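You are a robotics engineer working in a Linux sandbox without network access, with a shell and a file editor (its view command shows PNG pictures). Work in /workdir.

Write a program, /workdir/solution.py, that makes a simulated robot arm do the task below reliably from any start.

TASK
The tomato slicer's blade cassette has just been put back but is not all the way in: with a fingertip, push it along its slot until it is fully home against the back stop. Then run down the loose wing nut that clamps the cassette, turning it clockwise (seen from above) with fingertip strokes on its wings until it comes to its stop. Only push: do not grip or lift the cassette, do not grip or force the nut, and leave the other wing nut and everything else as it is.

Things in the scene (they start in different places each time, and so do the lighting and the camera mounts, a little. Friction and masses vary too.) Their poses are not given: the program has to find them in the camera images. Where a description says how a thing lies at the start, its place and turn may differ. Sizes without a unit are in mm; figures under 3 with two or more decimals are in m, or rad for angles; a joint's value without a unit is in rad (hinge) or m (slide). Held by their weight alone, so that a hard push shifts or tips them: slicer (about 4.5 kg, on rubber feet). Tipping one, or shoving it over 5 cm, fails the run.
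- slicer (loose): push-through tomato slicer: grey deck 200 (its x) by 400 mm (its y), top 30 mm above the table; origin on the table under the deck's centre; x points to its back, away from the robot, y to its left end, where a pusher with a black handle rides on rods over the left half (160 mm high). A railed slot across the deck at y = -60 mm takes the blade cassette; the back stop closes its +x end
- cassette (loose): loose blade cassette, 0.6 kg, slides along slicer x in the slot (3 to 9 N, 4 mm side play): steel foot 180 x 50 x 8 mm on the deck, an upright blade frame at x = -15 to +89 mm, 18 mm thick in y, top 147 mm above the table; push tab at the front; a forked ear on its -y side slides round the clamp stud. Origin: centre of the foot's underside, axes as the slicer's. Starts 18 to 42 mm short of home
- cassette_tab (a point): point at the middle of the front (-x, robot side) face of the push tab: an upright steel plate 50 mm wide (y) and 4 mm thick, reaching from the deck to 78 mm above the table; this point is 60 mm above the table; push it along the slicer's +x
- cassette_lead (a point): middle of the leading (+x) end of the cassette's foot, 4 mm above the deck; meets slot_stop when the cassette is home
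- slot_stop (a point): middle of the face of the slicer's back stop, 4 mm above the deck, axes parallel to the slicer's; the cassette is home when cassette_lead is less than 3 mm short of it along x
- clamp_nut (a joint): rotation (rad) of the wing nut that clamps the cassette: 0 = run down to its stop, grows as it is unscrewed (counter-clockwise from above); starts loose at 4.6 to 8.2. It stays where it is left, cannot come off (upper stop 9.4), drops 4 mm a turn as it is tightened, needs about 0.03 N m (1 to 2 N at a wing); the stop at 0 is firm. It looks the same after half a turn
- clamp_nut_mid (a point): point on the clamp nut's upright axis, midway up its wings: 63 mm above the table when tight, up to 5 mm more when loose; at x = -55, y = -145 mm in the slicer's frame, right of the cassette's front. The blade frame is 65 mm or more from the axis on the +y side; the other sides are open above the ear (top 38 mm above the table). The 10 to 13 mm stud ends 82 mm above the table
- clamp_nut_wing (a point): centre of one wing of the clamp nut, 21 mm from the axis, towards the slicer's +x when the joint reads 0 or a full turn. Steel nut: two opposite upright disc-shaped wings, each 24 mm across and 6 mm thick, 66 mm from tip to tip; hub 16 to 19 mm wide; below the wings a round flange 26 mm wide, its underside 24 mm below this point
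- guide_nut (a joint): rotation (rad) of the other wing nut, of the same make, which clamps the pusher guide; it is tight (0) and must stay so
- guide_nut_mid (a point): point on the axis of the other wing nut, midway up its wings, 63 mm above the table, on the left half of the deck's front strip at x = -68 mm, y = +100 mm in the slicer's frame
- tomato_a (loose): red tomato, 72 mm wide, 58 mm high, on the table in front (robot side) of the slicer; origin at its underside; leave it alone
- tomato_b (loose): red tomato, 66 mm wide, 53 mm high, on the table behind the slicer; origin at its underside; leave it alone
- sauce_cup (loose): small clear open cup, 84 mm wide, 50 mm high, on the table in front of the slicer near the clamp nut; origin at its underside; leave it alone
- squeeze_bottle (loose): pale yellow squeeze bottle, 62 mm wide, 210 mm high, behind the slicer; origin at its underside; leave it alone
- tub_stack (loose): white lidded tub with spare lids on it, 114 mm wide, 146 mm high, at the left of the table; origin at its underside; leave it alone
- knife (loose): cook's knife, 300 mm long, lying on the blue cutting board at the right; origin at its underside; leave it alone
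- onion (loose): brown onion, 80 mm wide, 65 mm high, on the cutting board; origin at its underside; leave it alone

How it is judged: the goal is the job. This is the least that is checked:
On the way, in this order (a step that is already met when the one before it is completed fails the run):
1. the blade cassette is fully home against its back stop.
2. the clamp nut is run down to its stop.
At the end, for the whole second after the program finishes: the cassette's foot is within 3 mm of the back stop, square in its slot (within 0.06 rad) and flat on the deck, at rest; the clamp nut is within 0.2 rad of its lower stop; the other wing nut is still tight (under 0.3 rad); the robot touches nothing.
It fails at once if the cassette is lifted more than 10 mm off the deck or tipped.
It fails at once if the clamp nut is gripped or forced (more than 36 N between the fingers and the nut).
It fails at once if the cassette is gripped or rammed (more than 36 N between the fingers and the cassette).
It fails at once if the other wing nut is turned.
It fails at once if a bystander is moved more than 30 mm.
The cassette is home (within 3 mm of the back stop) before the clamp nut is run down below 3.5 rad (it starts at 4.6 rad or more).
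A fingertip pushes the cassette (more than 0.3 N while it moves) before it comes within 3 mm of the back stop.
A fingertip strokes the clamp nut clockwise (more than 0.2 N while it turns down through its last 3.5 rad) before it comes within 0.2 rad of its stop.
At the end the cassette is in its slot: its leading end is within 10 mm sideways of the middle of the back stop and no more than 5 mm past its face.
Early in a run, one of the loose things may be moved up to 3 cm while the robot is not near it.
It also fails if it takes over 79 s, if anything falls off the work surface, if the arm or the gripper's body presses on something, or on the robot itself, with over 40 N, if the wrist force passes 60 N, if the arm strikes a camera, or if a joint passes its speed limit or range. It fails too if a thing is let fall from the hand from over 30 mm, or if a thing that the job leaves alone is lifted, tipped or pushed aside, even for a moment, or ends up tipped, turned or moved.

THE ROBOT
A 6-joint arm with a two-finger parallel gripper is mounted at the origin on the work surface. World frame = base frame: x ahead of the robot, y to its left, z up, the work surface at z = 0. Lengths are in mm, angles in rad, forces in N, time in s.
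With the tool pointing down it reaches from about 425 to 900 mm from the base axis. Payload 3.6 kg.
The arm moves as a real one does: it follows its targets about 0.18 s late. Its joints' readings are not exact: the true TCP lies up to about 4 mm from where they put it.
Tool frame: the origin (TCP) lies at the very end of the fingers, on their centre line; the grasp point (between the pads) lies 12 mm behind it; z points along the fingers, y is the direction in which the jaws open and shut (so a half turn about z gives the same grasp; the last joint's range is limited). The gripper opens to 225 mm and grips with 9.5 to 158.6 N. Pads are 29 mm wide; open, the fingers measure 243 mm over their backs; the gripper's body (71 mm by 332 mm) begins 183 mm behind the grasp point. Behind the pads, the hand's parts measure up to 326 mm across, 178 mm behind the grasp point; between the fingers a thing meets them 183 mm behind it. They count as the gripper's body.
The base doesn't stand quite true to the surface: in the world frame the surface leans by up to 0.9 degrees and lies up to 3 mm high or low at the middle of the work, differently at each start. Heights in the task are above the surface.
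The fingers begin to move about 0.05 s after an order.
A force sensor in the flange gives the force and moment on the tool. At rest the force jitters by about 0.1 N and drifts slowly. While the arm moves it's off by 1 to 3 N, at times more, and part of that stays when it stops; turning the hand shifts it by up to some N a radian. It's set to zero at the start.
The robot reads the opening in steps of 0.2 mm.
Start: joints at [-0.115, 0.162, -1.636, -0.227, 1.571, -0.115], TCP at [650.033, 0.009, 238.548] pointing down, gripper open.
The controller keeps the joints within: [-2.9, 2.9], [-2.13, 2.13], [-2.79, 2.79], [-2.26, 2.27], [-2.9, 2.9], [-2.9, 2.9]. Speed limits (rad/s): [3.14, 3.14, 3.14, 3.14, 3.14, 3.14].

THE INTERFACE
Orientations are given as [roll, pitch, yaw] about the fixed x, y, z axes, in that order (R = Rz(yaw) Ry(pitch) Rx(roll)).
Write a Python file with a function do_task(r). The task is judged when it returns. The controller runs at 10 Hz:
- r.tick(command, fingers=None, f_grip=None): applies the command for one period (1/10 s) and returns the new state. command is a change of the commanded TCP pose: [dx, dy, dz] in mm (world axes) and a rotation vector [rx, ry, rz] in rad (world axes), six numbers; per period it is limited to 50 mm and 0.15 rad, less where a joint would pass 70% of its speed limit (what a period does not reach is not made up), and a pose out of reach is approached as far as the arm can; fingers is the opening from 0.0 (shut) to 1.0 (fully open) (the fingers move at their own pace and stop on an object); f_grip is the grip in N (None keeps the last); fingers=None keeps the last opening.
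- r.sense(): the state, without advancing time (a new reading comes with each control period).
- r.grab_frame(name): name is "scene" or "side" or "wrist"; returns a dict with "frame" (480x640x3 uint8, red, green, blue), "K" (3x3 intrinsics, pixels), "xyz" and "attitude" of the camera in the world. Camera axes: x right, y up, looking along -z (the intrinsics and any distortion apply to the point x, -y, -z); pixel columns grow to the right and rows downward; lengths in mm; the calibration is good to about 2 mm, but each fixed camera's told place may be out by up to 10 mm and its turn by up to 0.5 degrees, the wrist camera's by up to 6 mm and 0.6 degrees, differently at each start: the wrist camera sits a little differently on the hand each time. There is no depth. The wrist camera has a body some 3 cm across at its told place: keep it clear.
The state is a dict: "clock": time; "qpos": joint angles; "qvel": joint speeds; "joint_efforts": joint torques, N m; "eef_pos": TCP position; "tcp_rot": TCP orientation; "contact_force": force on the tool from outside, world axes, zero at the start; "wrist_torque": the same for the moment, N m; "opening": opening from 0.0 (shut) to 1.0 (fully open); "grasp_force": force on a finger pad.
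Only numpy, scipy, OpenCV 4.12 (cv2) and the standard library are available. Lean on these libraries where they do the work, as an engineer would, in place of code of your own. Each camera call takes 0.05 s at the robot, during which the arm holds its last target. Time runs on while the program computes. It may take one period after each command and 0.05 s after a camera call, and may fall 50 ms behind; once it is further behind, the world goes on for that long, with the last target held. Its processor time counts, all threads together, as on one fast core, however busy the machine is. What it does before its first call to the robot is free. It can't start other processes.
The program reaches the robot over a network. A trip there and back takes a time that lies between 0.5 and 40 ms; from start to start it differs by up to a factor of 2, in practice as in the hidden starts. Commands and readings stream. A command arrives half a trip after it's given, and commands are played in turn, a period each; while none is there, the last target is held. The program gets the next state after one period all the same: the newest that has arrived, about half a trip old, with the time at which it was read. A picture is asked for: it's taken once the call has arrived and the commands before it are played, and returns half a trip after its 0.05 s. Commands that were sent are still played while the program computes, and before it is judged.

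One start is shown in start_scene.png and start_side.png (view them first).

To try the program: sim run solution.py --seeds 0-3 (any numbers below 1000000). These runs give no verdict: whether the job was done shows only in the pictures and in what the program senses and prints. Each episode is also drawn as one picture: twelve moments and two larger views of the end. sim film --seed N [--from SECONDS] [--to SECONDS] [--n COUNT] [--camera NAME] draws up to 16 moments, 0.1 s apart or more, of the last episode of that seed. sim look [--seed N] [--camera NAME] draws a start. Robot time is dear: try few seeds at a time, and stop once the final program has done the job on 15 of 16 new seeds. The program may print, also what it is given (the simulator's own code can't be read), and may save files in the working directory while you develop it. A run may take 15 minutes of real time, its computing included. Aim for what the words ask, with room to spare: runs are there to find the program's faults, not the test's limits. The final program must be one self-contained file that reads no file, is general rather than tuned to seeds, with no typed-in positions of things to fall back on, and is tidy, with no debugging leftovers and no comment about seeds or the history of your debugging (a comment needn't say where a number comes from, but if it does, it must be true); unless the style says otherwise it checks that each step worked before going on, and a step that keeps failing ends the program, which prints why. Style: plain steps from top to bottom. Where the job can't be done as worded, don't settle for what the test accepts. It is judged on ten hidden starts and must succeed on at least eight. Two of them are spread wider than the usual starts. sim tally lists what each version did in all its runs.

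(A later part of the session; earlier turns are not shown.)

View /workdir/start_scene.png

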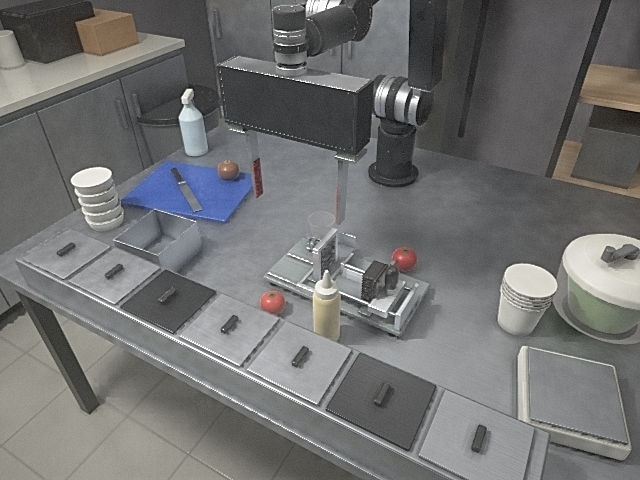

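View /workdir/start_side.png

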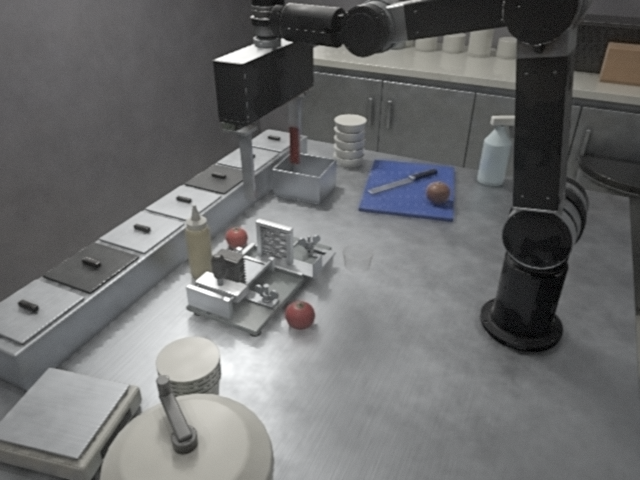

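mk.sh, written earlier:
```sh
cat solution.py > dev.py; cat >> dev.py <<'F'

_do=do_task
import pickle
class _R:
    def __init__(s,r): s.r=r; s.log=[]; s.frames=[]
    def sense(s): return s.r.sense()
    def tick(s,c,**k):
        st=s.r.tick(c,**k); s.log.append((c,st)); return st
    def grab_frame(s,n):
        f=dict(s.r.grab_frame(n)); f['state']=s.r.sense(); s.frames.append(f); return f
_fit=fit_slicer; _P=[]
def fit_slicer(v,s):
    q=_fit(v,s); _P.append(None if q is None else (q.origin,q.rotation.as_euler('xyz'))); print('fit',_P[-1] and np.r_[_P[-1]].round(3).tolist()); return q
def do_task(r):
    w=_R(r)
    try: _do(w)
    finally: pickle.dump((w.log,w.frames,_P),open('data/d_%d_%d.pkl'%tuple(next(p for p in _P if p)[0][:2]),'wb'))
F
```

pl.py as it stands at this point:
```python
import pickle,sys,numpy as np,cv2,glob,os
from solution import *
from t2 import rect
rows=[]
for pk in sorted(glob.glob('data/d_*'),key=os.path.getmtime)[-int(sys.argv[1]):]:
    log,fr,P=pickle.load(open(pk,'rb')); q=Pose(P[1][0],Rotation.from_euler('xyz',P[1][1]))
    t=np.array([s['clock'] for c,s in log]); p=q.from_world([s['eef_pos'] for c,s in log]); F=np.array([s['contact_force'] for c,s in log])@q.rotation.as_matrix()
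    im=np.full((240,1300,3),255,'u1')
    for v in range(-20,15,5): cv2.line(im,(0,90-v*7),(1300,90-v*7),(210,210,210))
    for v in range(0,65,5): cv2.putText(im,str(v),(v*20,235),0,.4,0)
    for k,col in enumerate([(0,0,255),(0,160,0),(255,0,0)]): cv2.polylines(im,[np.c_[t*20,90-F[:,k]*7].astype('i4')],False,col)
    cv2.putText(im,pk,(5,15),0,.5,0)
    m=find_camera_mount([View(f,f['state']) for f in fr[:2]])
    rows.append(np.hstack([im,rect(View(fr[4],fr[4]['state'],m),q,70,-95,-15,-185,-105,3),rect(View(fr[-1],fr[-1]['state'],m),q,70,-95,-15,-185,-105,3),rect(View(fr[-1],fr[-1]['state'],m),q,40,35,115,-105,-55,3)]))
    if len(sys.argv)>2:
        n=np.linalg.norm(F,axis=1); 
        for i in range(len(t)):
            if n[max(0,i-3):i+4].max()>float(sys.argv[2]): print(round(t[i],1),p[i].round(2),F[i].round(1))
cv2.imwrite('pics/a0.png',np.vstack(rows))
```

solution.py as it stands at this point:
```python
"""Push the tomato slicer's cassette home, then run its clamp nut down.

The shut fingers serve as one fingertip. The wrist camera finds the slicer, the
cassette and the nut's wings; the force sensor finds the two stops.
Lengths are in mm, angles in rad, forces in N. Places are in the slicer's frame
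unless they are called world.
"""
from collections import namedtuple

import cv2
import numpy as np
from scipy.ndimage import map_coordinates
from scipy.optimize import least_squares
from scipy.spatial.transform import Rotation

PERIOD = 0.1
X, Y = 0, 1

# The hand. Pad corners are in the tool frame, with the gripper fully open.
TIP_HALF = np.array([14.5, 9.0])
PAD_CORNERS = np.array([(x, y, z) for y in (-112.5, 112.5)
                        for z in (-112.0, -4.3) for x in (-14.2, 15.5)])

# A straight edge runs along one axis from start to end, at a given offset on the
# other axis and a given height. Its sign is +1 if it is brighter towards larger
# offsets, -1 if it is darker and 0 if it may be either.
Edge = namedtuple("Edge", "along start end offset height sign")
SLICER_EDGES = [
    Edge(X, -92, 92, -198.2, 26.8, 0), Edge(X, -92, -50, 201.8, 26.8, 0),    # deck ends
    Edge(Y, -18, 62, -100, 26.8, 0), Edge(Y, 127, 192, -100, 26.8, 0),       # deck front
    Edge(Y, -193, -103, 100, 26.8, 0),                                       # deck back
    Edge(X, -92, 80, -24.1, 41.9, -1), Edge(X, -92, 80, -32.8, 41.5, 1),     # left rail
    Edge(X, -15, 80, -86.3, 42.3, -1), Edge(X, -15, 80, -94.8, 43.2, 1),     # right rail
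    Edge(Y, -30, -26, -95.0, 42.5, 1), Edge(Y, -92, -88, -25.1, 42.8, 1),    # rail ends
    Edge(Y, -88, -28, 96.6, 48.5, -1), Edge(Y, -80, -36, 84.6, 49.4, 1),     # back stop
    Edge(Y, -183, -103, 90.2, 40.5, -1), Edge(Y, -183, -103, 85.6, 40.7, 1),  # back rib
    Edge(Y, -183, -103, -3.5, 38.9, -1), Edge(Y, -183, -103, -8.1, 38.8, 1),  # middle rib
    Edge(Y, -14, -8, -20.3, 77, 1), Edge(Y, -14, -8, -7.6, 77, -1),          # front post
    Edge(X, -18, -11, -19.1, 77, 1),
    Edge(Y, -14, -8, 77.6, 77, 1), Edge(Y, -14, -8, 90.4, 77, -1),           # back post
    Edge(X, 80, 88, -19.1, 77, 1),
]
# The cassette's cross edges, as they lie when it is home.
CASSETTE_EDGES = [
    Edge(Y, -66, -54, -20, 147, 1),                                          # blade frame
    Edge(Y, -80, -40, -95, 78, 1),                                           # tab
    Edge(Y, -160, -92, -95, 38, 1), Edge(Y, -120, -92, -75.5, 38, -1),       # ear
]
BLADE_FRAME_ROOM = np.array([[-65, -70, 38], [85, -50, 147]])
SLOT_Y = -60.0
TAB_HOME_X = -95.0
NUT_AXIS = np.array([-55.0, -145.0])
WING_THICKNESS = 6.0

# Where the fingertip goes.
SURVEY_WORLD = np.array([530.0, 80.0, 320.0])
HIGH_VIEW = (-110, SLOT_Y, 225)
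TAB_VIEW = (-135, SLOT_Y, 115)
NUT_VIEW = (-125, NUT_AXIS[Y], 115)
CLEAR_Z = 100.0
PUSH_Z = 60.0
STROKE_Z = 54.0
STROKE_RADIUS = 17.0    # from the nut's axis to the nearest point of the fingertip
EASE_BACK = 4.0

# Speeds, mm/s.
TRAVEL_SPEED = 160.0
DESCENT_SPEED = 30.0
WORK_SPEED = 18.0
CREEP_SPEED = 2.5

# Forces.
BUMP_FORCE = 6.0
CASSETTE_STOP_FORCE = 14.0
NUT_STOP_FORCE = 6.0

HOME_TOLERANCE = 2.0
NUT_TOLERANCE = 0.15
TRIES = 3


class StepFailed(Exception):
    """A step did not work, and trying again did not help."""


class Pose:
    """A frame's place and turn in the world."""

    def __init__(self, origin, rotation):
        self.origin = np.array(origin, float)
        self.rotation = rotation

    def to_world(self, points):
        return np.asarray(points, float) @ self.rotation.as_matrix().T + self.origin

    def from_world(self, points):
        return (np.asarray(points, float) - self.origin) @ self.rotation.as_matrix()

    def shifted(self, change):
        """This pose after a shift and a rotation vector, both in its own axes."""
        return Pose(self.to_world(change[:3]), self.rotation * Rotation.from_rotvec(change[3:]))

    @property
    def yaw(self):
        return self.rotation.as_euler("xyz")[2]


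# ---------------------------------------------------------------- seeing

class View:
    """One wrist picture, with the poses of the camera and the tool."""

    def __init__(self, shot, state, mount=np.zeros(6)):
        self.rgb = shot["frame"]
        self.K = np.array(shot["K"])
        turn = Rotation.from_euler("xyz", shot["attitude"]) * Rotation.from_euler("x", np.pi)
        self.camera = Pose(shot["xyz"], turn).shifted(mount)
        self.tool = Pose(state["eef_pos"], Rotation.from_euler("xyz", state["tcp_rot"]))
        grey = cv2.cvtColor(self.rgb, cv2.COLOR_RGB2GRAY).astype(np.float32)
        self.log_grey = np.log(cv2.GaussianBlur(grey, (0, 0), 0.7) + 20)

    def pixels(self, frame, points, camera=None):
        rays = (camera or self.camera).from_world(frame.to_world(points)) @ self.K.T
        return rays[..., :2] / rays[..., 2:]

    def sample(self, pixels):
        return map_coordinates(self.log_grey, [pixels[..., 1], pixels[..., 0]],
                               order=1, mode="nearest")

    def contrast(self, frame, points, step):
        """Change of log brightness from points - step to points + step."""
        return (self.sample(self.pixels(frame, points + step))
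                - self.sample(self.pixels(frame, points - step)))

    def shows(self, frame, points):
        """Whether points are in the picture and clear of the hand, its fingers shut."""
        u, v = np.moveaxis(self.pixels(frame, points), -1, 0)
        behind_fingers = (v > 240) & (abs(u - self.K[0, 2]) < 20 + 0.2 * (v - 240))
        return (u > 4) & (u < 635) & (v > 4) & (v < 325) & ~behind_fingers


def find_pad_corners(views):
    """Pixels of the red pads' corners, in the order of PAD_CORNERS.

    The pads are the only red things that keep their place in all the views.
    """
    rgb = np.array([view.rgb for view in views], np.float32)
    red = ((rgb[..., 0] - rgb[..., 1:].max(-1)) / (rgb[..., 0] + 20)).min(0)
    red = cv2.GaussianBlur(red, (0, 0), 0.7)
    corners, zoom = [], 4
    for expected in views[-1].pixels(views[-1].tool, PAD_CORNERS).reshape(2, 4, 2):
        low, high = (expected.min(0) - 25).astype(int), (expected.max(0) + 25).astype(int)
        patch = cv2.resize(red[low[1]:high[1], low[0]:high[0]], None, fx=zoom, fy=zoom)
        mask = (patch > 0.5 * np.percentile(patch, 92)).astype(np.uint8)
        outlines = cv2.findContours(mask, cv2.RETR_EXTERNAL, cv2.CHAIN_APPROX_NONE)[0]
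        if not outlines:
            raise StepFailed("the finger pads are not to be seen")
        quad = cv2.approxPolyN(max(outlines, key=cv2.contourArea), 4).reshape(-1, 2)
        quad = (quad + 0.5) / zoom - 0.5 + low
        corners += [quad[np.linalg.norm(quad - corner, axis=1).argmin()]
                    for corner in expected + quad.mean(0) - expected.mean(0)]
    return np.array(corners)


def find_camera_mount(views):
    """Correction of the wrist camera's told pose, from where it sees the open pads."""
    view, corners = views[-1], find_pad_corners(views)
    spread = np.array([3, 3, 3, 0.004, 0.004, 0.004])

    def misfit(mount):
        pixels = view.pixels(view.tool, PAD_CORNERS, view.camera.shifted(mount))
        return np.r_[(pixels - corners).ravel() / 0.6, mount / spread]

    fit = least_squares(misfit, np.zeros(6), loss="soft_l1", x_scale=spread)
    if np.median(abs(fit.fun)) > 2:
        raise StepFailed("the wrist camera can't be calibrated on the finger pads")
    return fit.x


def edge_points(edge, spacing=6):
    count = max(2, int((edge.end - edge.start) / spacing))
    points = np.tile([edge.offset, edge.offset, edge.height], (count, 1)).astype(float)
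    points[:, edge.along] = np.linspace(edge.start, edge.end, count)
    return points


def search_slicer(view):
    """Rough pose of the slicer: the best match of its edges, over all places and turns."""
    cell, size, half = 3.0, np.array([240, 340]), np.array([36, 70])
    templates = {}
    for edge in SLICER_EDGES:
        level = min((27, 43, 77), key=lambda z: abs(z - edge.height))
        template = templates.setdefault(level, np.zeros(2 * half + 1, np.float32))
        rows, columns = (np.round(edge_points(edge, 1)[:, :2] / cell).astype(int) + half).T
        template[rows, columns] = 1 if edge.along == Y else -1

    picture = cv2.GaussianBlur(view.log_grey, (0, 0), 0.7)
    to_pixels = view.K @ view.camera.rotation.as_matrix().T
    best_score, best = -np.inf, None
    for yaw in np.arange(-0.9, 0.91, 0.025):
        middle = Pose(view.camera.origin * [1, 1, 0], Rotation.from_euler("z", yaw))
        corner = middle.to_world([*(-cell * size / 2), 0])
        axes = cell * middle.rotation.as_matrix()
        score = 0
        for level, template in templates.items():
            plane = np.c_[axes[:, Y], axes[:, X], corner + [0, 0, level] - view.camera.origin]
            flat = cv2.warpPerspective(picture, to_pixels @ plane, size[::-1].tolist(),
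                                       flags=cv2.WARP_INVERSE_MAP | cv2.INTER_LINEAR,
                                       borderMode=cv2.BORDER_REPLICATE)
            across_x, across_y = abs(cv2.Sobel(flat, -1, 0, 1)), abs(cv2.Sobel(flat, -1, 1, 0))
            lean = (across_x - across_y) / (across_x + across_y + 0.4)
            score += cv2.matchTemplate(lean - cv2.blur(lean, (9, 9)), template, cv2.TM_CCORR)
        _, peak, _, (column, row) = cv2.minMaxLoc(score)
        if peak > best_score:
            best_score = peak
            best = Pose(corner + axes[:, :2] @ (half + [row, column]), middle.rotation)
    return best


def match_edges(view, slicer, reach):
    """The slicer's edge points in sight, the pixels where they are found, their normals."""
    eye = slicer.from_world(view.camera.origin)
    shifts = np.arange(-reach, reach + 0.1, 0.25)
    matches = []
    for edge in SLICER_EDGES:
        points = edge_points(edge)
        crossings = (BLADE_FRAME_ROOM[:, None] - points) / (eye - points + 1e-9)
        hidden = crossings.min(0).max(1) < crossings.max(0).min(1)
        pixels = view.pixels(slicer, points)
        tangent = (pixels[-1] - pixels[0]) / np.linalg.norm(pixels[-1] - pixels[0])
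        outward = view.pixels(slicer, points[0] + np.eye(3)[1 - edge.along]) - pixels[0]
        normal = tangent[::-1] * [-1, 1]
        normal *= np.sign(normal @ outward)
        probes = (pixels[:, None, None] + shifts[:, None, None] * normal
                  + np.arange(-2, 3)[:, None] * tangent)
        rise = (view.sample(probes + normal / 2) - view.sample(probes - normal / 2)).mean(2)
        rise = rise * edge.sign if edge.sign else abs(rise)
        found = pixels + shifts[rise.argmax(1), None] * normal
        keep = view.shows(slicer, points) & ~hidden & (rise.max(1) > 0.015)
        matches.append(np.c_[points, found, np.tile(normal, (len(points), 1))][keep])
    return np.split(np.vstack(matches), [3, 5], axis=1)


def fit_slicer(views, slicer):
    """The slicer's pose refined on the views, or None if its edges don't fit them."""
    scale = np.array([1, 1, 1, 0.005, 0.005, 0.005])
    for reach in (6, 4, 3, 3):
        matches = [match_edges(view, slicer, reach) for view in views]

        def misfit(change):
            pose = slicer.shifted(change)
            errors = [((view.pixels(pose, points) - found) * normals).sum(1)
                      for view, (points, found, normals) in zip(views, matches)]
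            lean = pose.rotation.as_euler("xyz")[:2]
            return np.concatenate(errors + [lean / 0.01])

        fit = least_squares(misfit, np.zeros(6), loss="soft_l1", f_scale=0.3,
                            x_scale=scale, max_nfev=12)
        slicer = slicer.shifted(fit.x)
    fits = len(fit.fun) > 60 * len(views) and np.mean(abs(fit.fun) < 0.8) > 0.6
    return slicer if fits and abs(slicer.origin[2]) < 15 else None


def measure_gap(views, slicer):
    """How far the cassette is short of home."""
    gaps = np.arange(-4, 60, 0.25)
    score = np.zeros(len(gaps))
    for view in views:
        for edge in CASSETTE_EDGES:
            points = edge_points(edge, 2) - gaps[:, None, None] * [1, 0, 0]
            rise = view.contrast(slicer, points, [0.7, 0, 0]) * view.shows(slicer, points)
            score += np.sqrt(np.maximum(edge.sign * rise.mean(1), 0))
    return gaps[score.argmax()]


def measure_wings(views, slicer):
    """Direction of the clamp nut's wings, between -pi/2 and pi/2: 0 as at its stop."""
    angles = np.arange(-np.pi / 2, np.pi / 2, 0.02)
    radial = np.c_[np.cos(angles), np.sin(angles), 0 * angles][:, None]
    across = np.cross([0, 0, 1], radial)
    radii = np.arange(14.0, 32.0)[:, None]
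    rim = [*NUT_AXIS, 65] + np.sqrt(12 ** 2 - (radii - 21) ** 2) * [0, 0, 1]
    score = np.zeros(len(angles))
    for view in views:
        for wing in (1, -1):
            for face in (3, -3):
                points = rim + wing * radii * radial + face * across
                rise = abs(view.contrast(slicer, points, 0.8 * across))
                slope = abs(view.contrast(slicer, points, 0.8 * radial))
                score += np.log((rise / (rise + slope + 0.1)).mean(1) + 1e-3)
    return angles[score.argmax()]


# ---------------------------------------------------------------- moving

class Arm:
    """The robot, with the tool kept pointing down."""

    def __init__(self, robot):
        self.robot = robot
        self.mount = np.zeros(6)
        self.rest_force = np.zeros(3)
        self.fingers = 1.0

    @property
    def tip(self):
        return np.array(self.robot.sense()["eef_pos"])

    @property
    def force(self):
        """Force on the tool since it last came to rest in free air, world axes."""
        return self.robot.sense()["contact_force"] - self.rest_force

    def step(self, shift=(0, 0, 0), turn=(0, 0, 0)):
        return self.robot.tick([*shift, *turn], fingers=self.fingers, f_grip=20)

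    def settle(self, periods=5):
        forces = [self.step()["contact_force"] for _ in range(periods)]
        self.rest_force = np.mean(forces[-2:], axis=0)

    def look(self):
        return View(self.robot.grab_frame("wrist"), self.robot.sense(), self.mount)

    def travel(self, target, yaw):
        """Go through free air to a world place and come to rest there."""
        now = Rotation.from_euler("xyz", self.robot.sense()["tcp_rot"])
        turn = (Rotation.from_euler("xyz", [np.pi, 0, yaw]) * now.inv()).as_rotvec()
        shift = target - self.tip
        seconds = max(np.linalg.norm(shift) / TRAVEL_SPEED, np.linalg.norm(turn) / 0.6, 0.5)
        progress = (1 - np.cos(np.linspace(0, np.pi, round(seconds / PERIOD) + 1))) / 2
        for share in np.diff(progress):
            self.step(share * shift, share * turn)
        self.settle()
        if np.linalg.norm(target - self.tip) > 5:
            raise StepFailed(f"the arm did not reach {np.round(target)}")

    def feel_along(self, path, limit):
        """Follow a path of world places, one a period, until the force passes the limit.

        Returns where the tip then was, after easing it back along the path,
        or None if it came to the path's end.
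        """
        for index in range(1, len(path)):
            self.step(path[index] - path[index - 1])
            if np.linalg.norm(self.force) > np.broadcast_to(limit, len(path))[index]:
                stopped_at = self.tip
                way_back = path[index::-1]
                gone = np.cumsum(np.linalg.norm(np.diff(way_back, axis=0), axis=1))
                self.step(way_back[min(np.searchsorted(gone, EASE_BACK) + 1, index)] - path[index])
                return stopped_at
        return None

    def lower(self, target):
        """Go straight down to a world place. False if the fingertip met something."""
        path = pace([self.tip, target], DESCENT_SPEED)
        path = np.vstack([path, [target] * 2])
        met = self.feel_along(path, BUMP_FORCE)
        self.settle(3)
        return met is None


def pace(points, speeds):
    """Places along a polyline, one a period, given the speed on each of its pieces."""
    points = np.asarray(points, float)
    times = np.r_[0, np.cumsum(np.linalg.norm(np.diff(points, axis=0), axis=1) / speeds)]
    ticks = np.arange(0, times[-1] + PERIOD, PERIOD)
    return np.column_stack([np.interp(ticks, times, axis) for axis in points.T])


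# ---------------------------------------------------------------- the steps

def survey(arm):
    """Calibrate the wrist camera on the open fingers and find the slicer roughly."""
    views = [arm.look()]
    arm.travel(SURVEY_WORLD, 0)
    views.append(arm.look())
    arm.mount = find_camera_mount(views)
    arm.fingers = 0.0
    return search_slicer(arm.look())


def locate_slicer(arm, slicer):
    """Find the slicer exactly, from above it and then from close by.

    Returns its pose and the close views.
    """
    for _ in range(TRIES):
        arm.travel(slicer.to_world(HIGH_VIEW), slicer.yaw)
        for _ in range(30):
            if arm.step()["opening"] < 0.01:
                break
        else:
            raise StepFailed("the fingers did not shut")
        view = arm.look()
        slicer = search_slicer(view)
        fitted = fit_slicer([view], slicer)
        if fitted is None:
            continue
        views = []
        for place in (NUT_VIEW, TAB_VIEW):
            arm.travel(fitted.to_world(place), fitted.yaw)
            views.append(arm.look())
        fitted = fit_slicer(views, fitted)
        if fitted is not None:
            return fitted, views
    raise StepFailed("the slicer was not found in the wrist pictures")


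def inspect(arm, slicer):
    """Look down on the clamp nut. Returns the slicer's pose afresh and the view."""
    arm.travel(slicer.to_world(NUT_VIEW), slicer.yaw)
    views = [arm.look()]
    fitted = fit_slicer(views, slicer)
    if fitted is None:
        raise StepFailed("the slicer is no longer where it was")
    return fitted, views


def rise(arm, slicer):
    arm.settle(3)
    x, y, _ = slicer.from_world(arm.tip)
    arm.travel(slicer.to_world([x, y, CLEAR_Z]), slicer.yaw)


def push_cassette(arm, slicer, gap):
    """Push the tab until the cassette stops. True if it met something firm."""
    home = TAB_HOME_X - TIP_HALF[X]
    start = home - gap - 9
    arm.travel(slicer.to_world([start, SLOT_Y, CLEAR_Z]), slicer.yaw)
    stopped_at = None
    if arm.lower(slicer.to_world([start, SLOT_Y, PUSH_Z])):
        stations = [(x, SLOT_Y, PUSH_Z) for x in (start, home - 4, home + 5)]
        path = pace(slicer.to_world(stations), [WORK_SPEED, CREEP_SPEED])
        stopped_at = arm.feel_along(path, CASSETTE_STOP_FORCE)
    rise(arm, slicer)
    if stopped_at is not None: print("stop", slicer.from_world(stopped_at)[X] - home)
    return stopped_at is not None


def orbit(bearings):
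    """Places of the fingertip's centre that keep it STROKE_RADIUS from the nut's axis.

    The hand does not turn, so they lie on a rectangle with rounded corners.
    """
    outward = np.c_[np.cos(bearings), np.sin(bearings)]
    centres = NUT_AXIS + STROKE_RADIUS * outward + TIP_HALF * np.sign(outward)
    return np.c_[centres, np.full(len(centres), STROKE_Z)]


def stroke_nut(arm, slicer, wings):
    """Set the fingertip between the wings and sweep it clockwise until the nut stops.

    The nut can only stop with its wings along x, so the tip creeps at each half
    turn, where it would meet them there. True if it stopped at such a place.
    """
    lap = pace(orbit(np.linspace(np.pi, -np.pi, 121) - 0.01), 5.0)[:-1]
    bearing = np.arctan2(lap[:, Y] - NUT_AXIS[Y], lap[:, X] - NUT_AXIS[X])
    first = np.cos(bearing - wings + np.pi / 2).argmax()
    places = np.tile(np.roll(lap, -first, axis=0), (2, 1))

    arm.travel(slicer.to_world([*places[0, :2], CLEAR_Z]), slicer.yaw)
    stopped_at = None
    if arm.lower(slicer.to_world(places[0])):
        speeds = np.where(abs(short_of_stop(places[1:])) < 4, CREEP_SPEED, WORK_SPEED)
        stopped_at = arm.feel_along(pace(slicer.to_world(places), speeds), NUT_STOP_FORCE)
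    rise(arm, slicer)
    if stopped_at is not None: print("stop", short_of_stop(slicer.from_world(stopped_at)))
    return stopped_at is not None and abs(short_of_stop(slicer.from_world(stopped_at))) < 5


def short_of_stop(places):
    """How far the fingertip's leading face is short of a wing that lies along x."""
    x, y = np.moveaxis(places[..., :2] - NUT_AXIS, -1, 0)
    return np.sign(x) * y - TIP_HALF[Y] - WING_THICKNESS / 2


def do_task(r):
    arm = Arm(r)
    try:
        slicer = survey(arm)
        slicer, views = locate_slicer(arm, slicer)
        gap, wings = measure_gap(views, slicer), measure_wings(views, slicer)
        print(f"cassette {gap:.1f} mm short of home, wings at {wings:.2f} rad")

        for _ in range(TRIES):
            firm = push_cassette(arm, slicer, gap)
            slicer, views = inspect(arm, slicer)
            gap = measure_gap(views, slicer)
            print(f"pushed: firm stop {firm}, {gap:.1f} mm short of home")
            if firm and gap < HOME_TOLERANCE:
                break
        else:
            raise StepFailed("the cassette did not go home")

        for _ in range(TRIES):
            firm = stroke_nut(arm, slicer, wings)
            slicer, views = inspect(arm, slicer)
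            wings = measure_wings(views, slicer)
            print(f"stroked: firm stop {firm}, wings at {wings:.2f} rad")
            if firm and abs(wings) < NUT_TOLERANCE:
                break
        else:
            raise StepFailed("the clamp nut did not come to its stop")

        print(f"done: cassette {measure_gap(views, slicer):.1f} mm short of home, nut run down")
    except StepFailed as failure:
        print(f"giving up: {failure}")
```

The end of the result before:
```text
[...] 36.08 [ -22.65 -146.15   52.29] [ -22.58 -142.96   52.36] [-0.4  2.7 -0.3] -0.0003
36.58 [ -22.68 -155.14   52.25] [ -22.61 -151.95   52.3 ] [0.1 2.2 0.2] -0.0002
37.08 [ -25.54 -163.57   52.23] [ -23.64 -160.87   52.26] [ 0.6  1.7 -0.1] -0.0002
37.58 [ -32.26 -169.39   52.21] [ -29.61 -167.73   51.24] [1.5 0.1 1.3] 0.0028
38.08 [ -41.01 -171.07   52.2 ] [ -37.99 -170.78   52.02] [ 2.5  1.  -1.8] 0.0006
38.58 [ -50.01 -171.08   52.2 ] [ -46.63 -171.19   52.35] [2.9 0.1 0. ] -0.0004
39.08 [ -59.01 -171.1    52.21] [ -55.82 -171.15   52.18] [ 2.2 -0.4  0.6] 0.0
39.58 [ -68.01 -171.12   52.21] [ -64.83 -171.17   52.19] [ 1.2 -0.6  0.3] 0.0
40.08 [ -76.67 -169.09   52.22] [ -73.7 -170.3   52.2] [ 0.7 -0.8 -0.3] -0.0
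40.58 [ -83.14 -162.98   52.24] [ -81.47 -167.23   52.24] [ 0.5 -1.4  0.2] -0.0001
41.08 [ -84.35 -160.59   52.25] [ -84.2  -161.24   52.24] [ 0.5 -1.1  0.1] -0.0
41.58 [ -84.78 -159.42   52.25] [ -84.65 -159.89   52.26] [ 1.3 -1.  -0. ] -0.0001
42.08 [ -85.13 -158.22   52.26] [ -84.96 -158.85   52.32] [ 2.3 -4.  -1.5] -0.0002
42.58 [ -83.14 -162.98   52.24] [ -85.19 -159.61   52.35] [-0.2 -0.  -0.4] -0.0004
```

```bash
cd /workdir; python3 - <<'E'
s=open('solution.py').read()
def rep(a,b):
    global s
    assert s.count(a)==1,a
    s=s.replace(a,b)
def between(a,b,new):
    global s
    i=s.index(a); j=s.index(b,i); s=s[:i]+new+s[j:]
between("EASE_BACK = 4.0","HOME_TOLERANCE",'''BACK_OFF = 8.0
CREEP_BEFORE = 5.5      # the fingertip creeps from this far before an expected stop
CREEP_BEYOND = 3.5      # to this far past it

# Speeds, mm/s.
TRAVEL_SPEED = 160.0
DESCENT_SPEED = 30.0
PUSH_SPEED, PUSH_CREEP = 12.0, 1.8
STROKE_SPEED, STROKE_CREEP = 20.0, 3.0

# Forces against the motion that end it.
BUMP_FORCE = 5.0
CASSETTE_STOP_FORCE = 13.0
NUT_STOP_FORCE = 7.0

''')
between("    def feel_along","def pace",'''    def feel_along(self, path, limit):
        """Follow a path of world places, one a period, until something resists.

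        Returns where the tip was stopped, after backing it off along the path,
        or None if it came to the path's end.
        """
        for index, shift in enumerate(np.diff(path, axis=0), 1):
            self.step(shift)
            resistance = -self.force @ shift / (np.linalg.norm(shift) + 1e-9)
            if resistance > limit or np.linalg.norm(self.force) > 1.6 * limit:
                stopped_at = self.tip
                self.back_off(path[index::-1])
                return stopped_at
        self.back_off(path[::-1])
        return None
''' if False else '''    def feel_along(self, path, limit):
        """Follow a path of world places, one a period, until something resists.

        Returns where the tip was stopped, after backing it off along the path,
        or None if it came to the path's end.
        """
        for index, shift in enumerate(np.diff(path, axis=0), 1):
            self.step(shift)
            resistance = -self.force @ shift / (np.linalg.norm(shift) + 1e-9)
            if resistance > limit or np.linalg.norm(self.force) > 1.6 * limit:
                stopped_at = self.tip
                self.back_off(path[index::-1])
                return stopped_at
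        return None

    def back_off(self, way_back):
        """Retreat a little and wait for the joints, which are slow to reverse."""
        start = self.tip
        far_enough = np.linalg.norm(way_back - way_back[0], axis=1) >= BACK_OFF
        self.step(way_back[far_enough.argmax() if far_enough.any() else -1] - way_back[0])
        for _ in range(12):
            self.step()
            if np.linalg.norm(self.tip - start) > BACK_OFF / 2:
                break

    def lower(self, target):
        """Go straight down to a world place. False if the fingertip met something."""
        met = self.feel_along(pace([self.tip, target], DESCENT_SPEED), BUMP_FORCE)
        self.settle()
        return met is None


''')
between("def survey(arm)","def orbit",'''def calibrate_camera(arm):
    """Find how the wrist camera sits on the hand, then shut the fingers."""
    views = [arm.look()]
    arm.travel(SURVEY_WORLD + SIDE_STEP, 0)
    views.append(arm.look())
    arm.travel(SURVEY_WORLD, 0)
    views.append(arm.look())
    arm.mount = find_camera_mount(views)
    arm.fingers = 0.0


def locate_slicer(arm):
    """Find the slicer from ever closer by. Returns its pose and the closest views."""
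    for _ in range(TRIES):
        if np.linalg.norm(arm.tip - SURVEY_WORLD) > 5:
            arm.travel(np.r_[arm.tip[:2], SURVEY_WORLD[2]], 0)
            arm.travel(SURVEY_WORLD, 0)
        slicer = search_slicer(arm.look())
        arm.travel(slicer.to_world(HIGH_VIEW), slicer.yaw)
        if not any(arm.step()["opening"] < 0.01 for _ in range(30)):
            raise StepFailed("the fingers did not shut")
        view = arm.look()
        slicer = fit_slicer([view], search_slicer(view))
        if slicer is None:
            continue
        views = []
        for place in (NUT_VIEW, TAB_VIEW):
            arm.travel(slicer.to_world(place), slicer.yaw)
            views.append(arm.look())
        slicer = fit_slicer(views, slicer)
        if slicer is not None:
            return slicer, views
    raise StepFailed("the slicer was not found in the wrist pictures")


def inspect(arm, slicer):
    """Look down on the clamp nut. Returns the slicer's pose afresh and the views."""
    arm.travel(slicer.to_world(NUT_VIEW), slicer.yaw)
    views = [arm.look()]
    slicer = fit_slicer(views, slicer)
    return (slicer, views) if slicer is not None else locate_slicer(arm)


def lift(arm, slicer):
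    x, y, _ = slicer.from_world(arm.tip)
    arm.travel(slicer.to_world([x, y, CLEAR_Z]), slicer.yaw)


def push_cassette(arm, slicer, gap):
    """Push the tab along the slot until the cassette stops. True if it met a firm stop."""
    home = TAB_HOME_X - TIP_HALF[X]
    start = home - max(gap, 0) - 9
    arm.travel(slicer.to_world([start, SLOT_Y, CLEAR_Z]), slicer.yaw)
    stopped_at = None
    if arm.lower(slicer.to_world([start, SLOT_Y, PUSH_Z])):
        places = [(x, SLOT_Y, PUSH_Z) for x in (start, home - CREEP_BEFORE, home + CREEP_BEFORE)]
        path = pace(slicer.to_world(places), [PUSH_SPEED, PUSH_CREEP])
        stopped_at = arm.feel_along(path, CASSETTE_STOP_FORCE)
        if stopped_at is None:
            arm.back_off(path[::-1])
    lift(arm, slicer)
    if stopped_at is not None: print("stop", slicer.from_world(stopped_at)[X] - home)
    return stopped_at is not None


''')
rep('''        speeds = np.where(abs(short_of_stop(places[1:])) < 4, CREEP_SPEED, WORK_SPEED)
        stopped_at = arm.feel_along(pace(slicer.to_world(places), speeds), NUT_STOP_FORCE)
    rise(arm, slicer)
''','''        speeds = np.where(near_stop(places[1:]), STROKE_CREEP, STROKE_SPEED)
        stopped_at = arm.feel_along(pace(slicer.to_world(places), speeds), NUT_STOP_FORCE)
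    lift(arm, slicer)
''')
between('    if stopped_at is not None: print("stop", short_of','def do_task','''    if stopped_at is not None: print("stop", slicer.from_world(stopped_at)[:2]-NUT_AXIS)
    return stopped_at is not None and bool(near_stop(slicer.from_world(stopped_at)))


def near_stop(places):
    """Whether the fingertip there is about to touch, or touches, a wing that lies along x."""
    x, y = np.moveaxis(places[..., :2] - NUT_AXIS, -1, 0)
    short = np.sign(x) * y - TIP_HALF[Y] - WING_THICKNESS / 2
    return (-CREEP_BEYOND < short) & (short < CREEP_BEFORE + 1)


''')
rep('''        slicer = survey(arm)
        slicer, views = locate_slicer(arm, slicer)
''','''        calibrate_camera(arm)
        slicer, views = locate_slicer(arm)
''')
rep("HIGH_VIEW = ","SIDE_STEP = np.array([30.0, -80.0, 0.0])\nHIGH_VIEW = ")
between("        def misfit(change):","def measure_gap",'''        def errors(pose):
            return [((view.pixels(pose, points) - found) * normals).sum(1)
                    for view, (points, found, normals) in zip(views, matches)]

        def misfit(change):
            pose = slicer.shifted(change)
            lean = pose.rotation.as_euler("xyz")[:2]
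            return np.concatenate(errors(pose) + [lean / 0.01])

        slicer = slicer.shifted(least_squares(misfit, np.zeros(6), loss="soft_l1", f_scale=0.3,
                                              x_scale=scale, max_nfev=12).x)

    # In every view, the edges of both directions must agree with the pose.
    for error, (_, _, normals) in zip(errors(slicer), matches):
        upright = abs(normals[:, 0]) > abs(normals[:, 1])
        for group in (error[upright], error[~upright]):
            print('grp',len(group),np.mean(abs(group) < 0.8).round(2),end='; ')
            if len(group) < 20 or np.mean(abs(group) < 0.8) < 0.55:
                return None
    return slicer if abs(slicer.origin[2]) < 15 else None


''')
open('solution.py','w').write(s)
E
sed -i 's/for f in fr\[:2\]/for f in fr[:3]/; s/fr\[4\]/fr[5]/g' pl.py; rm data/d_*; sh mk.sh; sim run dev.py --seeds 0,1,2,8; python3 pl.py 4
```

View /workdir/pics/a0.png

```text
seed 0: ran (46.83 s, 1.17 s of it while the program computed)
  peaks (forces smoothed over 0.04 s; joint_speed as a share of its limit): {'wrist_N': 23.71, 'joint_speed': 0.22}
  printed:
    grp 127 0.96; grp 111 0.8; fit [578.652, 132.547, 2.65, 0.008, 0.022, -0.286]
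    grp 71 0.85; grp 107 0.74; grp 126 0.87; grp 109 0.79; fit [579.102, 131.963, 3.396, 0.01, 0.018, -0.286]
    cassette 22.2 mm short of home, wings at 0.27 rad
    stop 1.0512079871692492
    grp 70 0.97; grp 107 0.79; fit [579.284, 132.325, 3.891, 0.011, 0.016, -0.286]
    pushed: firm stop True, 0.2 mm short of home
    stop [-29.86683546 -13.06429132]
    grp 70 0.97; grp 107 0.75; fit [579.212, 132.365, 3.95, 0.011, 0.015, -0.285]
    stroked: firm stop True, wings at 0.01 rad
    done: cassette 0.0 mm short of home, nut run down
seed 1: ran (47.67 s, 0.92 s of it while the program computed)
  peaks (forces smoothed over 0.04 s; joint_speed as a share of its limit): {'wrist_N': 21.87, 'joint_speed': 0.2}
  printed:
    grp 127 0.98; grp 112 0.85; fit [522.319, 245.557, -1.411, 0.001, 0.023, 0.277]
    grp 70 0.89; grp 108 0.81; grp 126 0.87; grp 109 0.89; fit [522.767, 245.494, -1.12, -0.001, 0.022, 0.275]
    cassette 33.8 mm short of home, wings at 0.31 rad
    stop 0.95072475685744
    grp 70 0.91; grp 108 0.72; fit [522.371, 245.78, -1.596, 0.001, 0.033, 0.276]
    pushed: firm stop True, 1.0 mm short of home
    stop [-30.53041126 -12.96999488]
    grp 71 0.96; grp 108 0.8; fit [522.859, 245.926, -0.704, 0.004, 0.02, 0.275]
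    stroked: firm stop True, wings at 0.01 rad
    done: cassette 0.2 mm short of home, nut run down
seed 2: ran (45.7 s, 1.07 s of it while the program computed)
  peaks (forces smoothed over 0.04 s; joint_speed as a share of its limit): {'wrist_N': 20.98, 'joint_speed': 0.19}
  printed:
    grp 127 0.97; grp 112 0.79; fit [629.584, 4.746, -1.483, 0.002, 0.01, -0.245]
    grp 75 0.8; grp 108 0.91; grp 126 0.97; grp 103 0.79; fit [629.918, 4.555, -0.5, 0.006, 0.01, -0.245]
    cassette 25.8 mm short of home, wings at -0.69 rad
    stop 0.8415817376284593
    grp 76 0.93; grp 108 0.81; fit [630.133, 4.995, -1.154, 0.011, 0.017, -0.244]
    pushed: firm stop True, 0.2 mm short of home
    stop [-30.2003182  -12.67103615]
    grp 75 0.96; grp 108 0.81; fit [629.739, 4.971, -1.158, 0.009, 0.025, -0.243]
    stroked: firm stop True, wings at -0.01 rad
    done: cassette 0.5 mm short of home, nut run down
seed 8: ran (41.59 s, 1.14 s of it while the program computed)
  peaks (forces smoothed over 0.04 s; joint_speed as a share of its limit): {'wrist_N': 19.83, 'joint_speed': 0.22}
  printed:
    grp 127 0.98; grp 112 0.71; fit [554.47, 180.43, -1.301, -0.016, 0.032, 0.175]
    grp 77 0.94; grp 108 0.84; grp 126 0.96; grp 109 0.7; fit [555.623, 180.422, -0.159, -0.006, 0.03, 0.175]
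    cassette 20.2 mm short of home, wings at -1.31 rad
    stop 0.8422239145220516
    grp 77 0.97; grp 107 0.85; fit [555.844, 180.456, 0.631, -0.002, 0.025, 0.176]
    pushed: firm stop True, -0.2 mm short of home
    stop [-31.20148607 -11.98523337]
    grp 76 0.95; grp 106 0.83; fit [556.141, 180.491, 0.542, -0.001, 0.022, 0.174]
    stroked: firm stop True, wings at 0.01 rad
    done: cassette -0.2 mm short of home, nut run down
seed 0 drawn, picture: /workdir/pics/film_11_0.png
seed 1 drawn, picture: /workdir/pics/film_11_1.png
seed 2 drawn, picture: /workdir/pics/film_11_2.png
seed 8 drawn, picture: /workdir/pics/film_11_8.png
4 run
```

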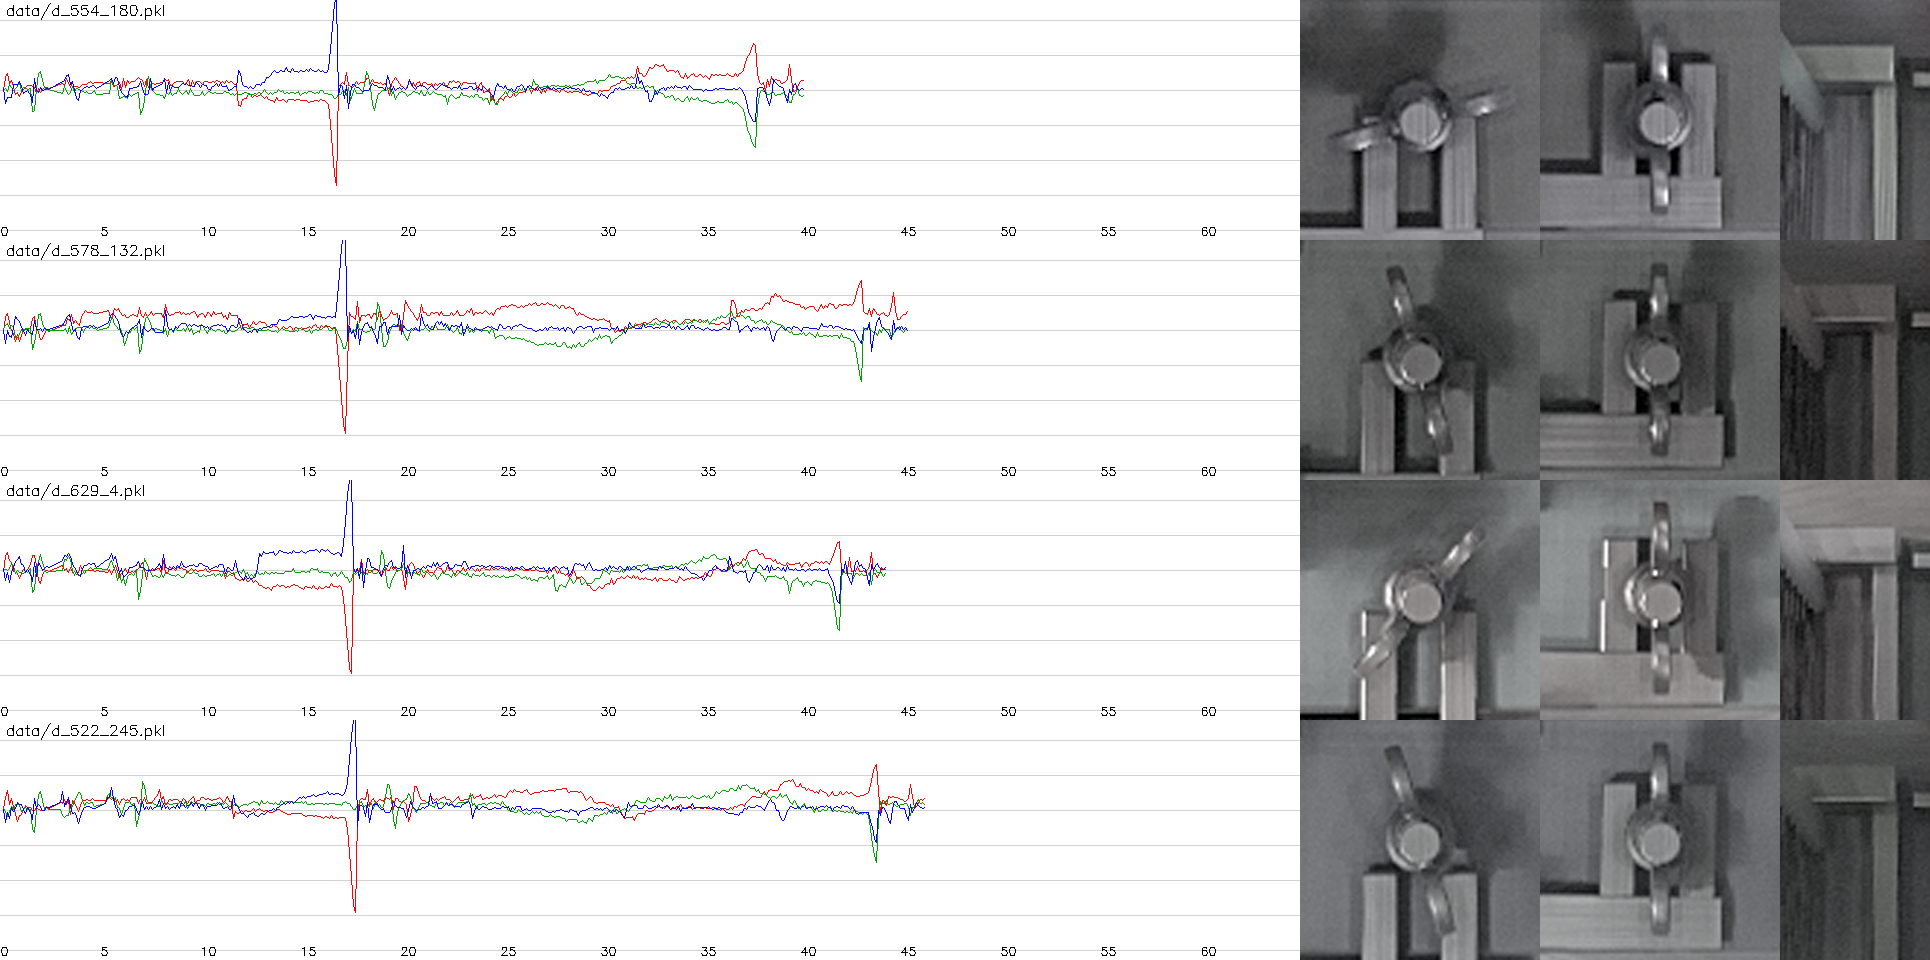

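```bash
cd /workdir; python3 - <<'E'
s=open('solution.py').read()
import re
s=re.sub(r".*print\('grp'.*\n","",s); s=re.sub(r'.*print\("stop".*\n',"",s)
def rep(a,b):
    global s
    assert s.count(a)==1,a
    s=s.replace(a,b)
rep("< 0.55:","< 0.5:")
rep("CASSETTE_STOP_FORCE = 13.0","CASSETTE_STOP_FORCES = (10.0, 14.0, 14.0)    # one for each try")
rep("def push_cassette(arm, slicer, gap):","def push_cassette(arm, slicer, gap, stop_force):")
rep("path, CASSETTE_STOP_FORCE)","path, stop_force)")
rep("""        for _ in range(TRIES):
            firm = push_cassette(arm, slicer, gap)""","""        for stop_force in CASSETTE_STOP_FORCES:
            firm = push_cassette(arm, slicer, gap, stop_force)""")
rep("TAB_HOME_X - TIP_HALF[X]","TAB_HOME_X - TIP_HALF[X]")
rep('''        print(f"done: cassette {measure_gap(views, slicer):.1f} mm short of home, nut run down")
''','''        gap = measure_gap(views, slicer)
        if gap >= HOME_TOLERANCE:
            raise StepFailed(f"the cassette has slipped {gap:.1f} mm from home")
        print(f"done at {r.sense()['clock']:.0f} s: cassette home, clamp nut run down")
''')
open('solution.py','w').write(s)
E
cat > t3.py <<'E'
from solution import *
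import pickle,glob
np.set_printoptions(suppress=True,linewidth=200,precision=2)
rng=np.random.default_rng(0)
for pk in sorted(glob.glob('data/d_*')):
    log,fr,P=pickle.load(open(pk,'rb')); q=Pose(P[1][0],Rotation.from_euler('xyz',P[1][1]))
    m=find_camera_mount([View(f,f['state']) for f in fr[:3]])
    V=lambda f,d=(0,0,0):View({**f,'xyz':f['xyz']+q.rotation.apply(d)},f['state'],m)
    out=[]
    for d in [(3,0,0),(0,3,0),(6,0,0),(0,6,0),(0,9,0),(12,0,0),(0,-25,0),(20,20,0)]:
        for vs in ([V(fr[5]),V(fr[6],d)],[V(fr[5],d),V(fr[6],d)]):
            r=fit_slicer(vs,q); out.append('-' if r is None else '%.1f'%np.linalg.norm(q.from_world(r.to_world([-75,-100,60]))-[-75,-100,60]-d))
    print(pk,*out)
    for gain,noise,blur in((1,0,0),(.45,4,0),(1.7,3,0),(.8,3,1.2)):
        def dg(f):
            im=f['frame'].astype('f4')
            if blur: im=cv2.GaussianBlur(im,(0,0),blur)
            return {**f,'frame':np.clip(im*gain+rng.normal(0,noise,im.shape),0,255).astype('u1')}
        g=[dg(f) for f in fr]; m2=find_camera_mount([View(f,f['state']) for f in g[:3]]); W=[View(f,f['state'],m2) for f in g]
        a=search_slicer(W[3]); b=fit_slicer([W[4]],search_slicer(W[4])); c=b and fit_slicer(W[5:7],b); e=c and fit_slicer(W[-1:],c)
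        print('  ',gain,q.from_world(a.origin)[:2],c and (q.from_world(c.to_world([-55,-145,60]))-[-55,-145,60],float(measure_gap(W[5:7],c)),round(float(measure_wings(W[5:7],c)),2)),e and (float(measure_gap(W[-1:],e)),round(float(measure_wings(W[-1:],e)),2)))
E
OMP_NUM_THREADS=1 python3 t3.py
```

```text
data/d_522_245.pkl - 0.0 - 0.0 - 0.0 - 0.0 - - - 9.0 - - - -
   1 [0.42 1.01] (array([ 0.,  0., -0.]), 33.75, 0.31) (0.25, 0.01)
   0.45 [1.16 3.67] (array([-0.01,  0.53,  0.01]), 33.75, 0.31) (0.25, 0.01)
   1.7 [0.54 1.03] (array([ 0.02,  0.21, -0.18]), 34.0, 0.31) (0.25, 0.01)
   0.8 [0.62 1.12] (array([ 0.06,  0.08, -0.64]), 33.5, 0.29) (0.5, -0.01)
data/d_554_180.pkl - 0.0 - 0.0 - 0.0 - 0.0 - - - - - - - -
   1 [0.65 2.65] (array([-0., -0.,  0.]), 20.25, -1.31) (-0.5, 0.01)
   0.45 [0.62 2.96] (array([0.35, 0.06, 0.41]), 20.0, -1.29) (-0.5, 0.01)
   1.7 [0.48 2.72] (array([-0.03, -0.05, -0.01]), 20.5, -1.29) (-0.5, 0.03)
   0.8 [0.6  2.66] (array([0.21, 0.44, 0.26]), 20.5, -1.29) (0.0, 0.01)
data/d_578_132.pkl - 0.1 - 0.1 - 0.1 - 0.1 - - - 8.9 - - - -
   1 [0.53 0.24] (array([-0.,  0.,  0.]), 22.25, 0.27) (0.0, 0.01)
   0.45 [-3.1  1.8] (array([0.15, 0.31, 0.56]), 22.0, 0.29) (0.0, 0.01)
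   1.7 [0.54 0.19] (array([0.02, 0.12, 0.05]), 22.25, 0.27) (-0.25, 0.01)
   0.8 [-3.06  1.65] (array([0.05, 0.23, 0.29]), 22.0, 0.27) (-0.25, 0.01)
data/d_629_4.pkl - 0.0 - 0.0 - 0.0 - 0.0 - - - - - - - -
   1 [ 0.23 -0.56] (array([-0.,  0., -0.]), 25.75, -0.69) (0.5, -0.01)
   0.45 [ 0.17 -0.42] (array([0.37, 0.03, 0.51]), 25.75, -0.69) (0.25, -0.01)
   1.7 [ 0.31 -0.83] (array([-0.03, -0.05,  0.21]), 25.75, -0.69) (0.5, -0.01)
   0.8 [ 0.57 -0.63] (array([-0.15, -0.06,  0.52]), 25.5, -0.71) (0.75, -0.01)
```

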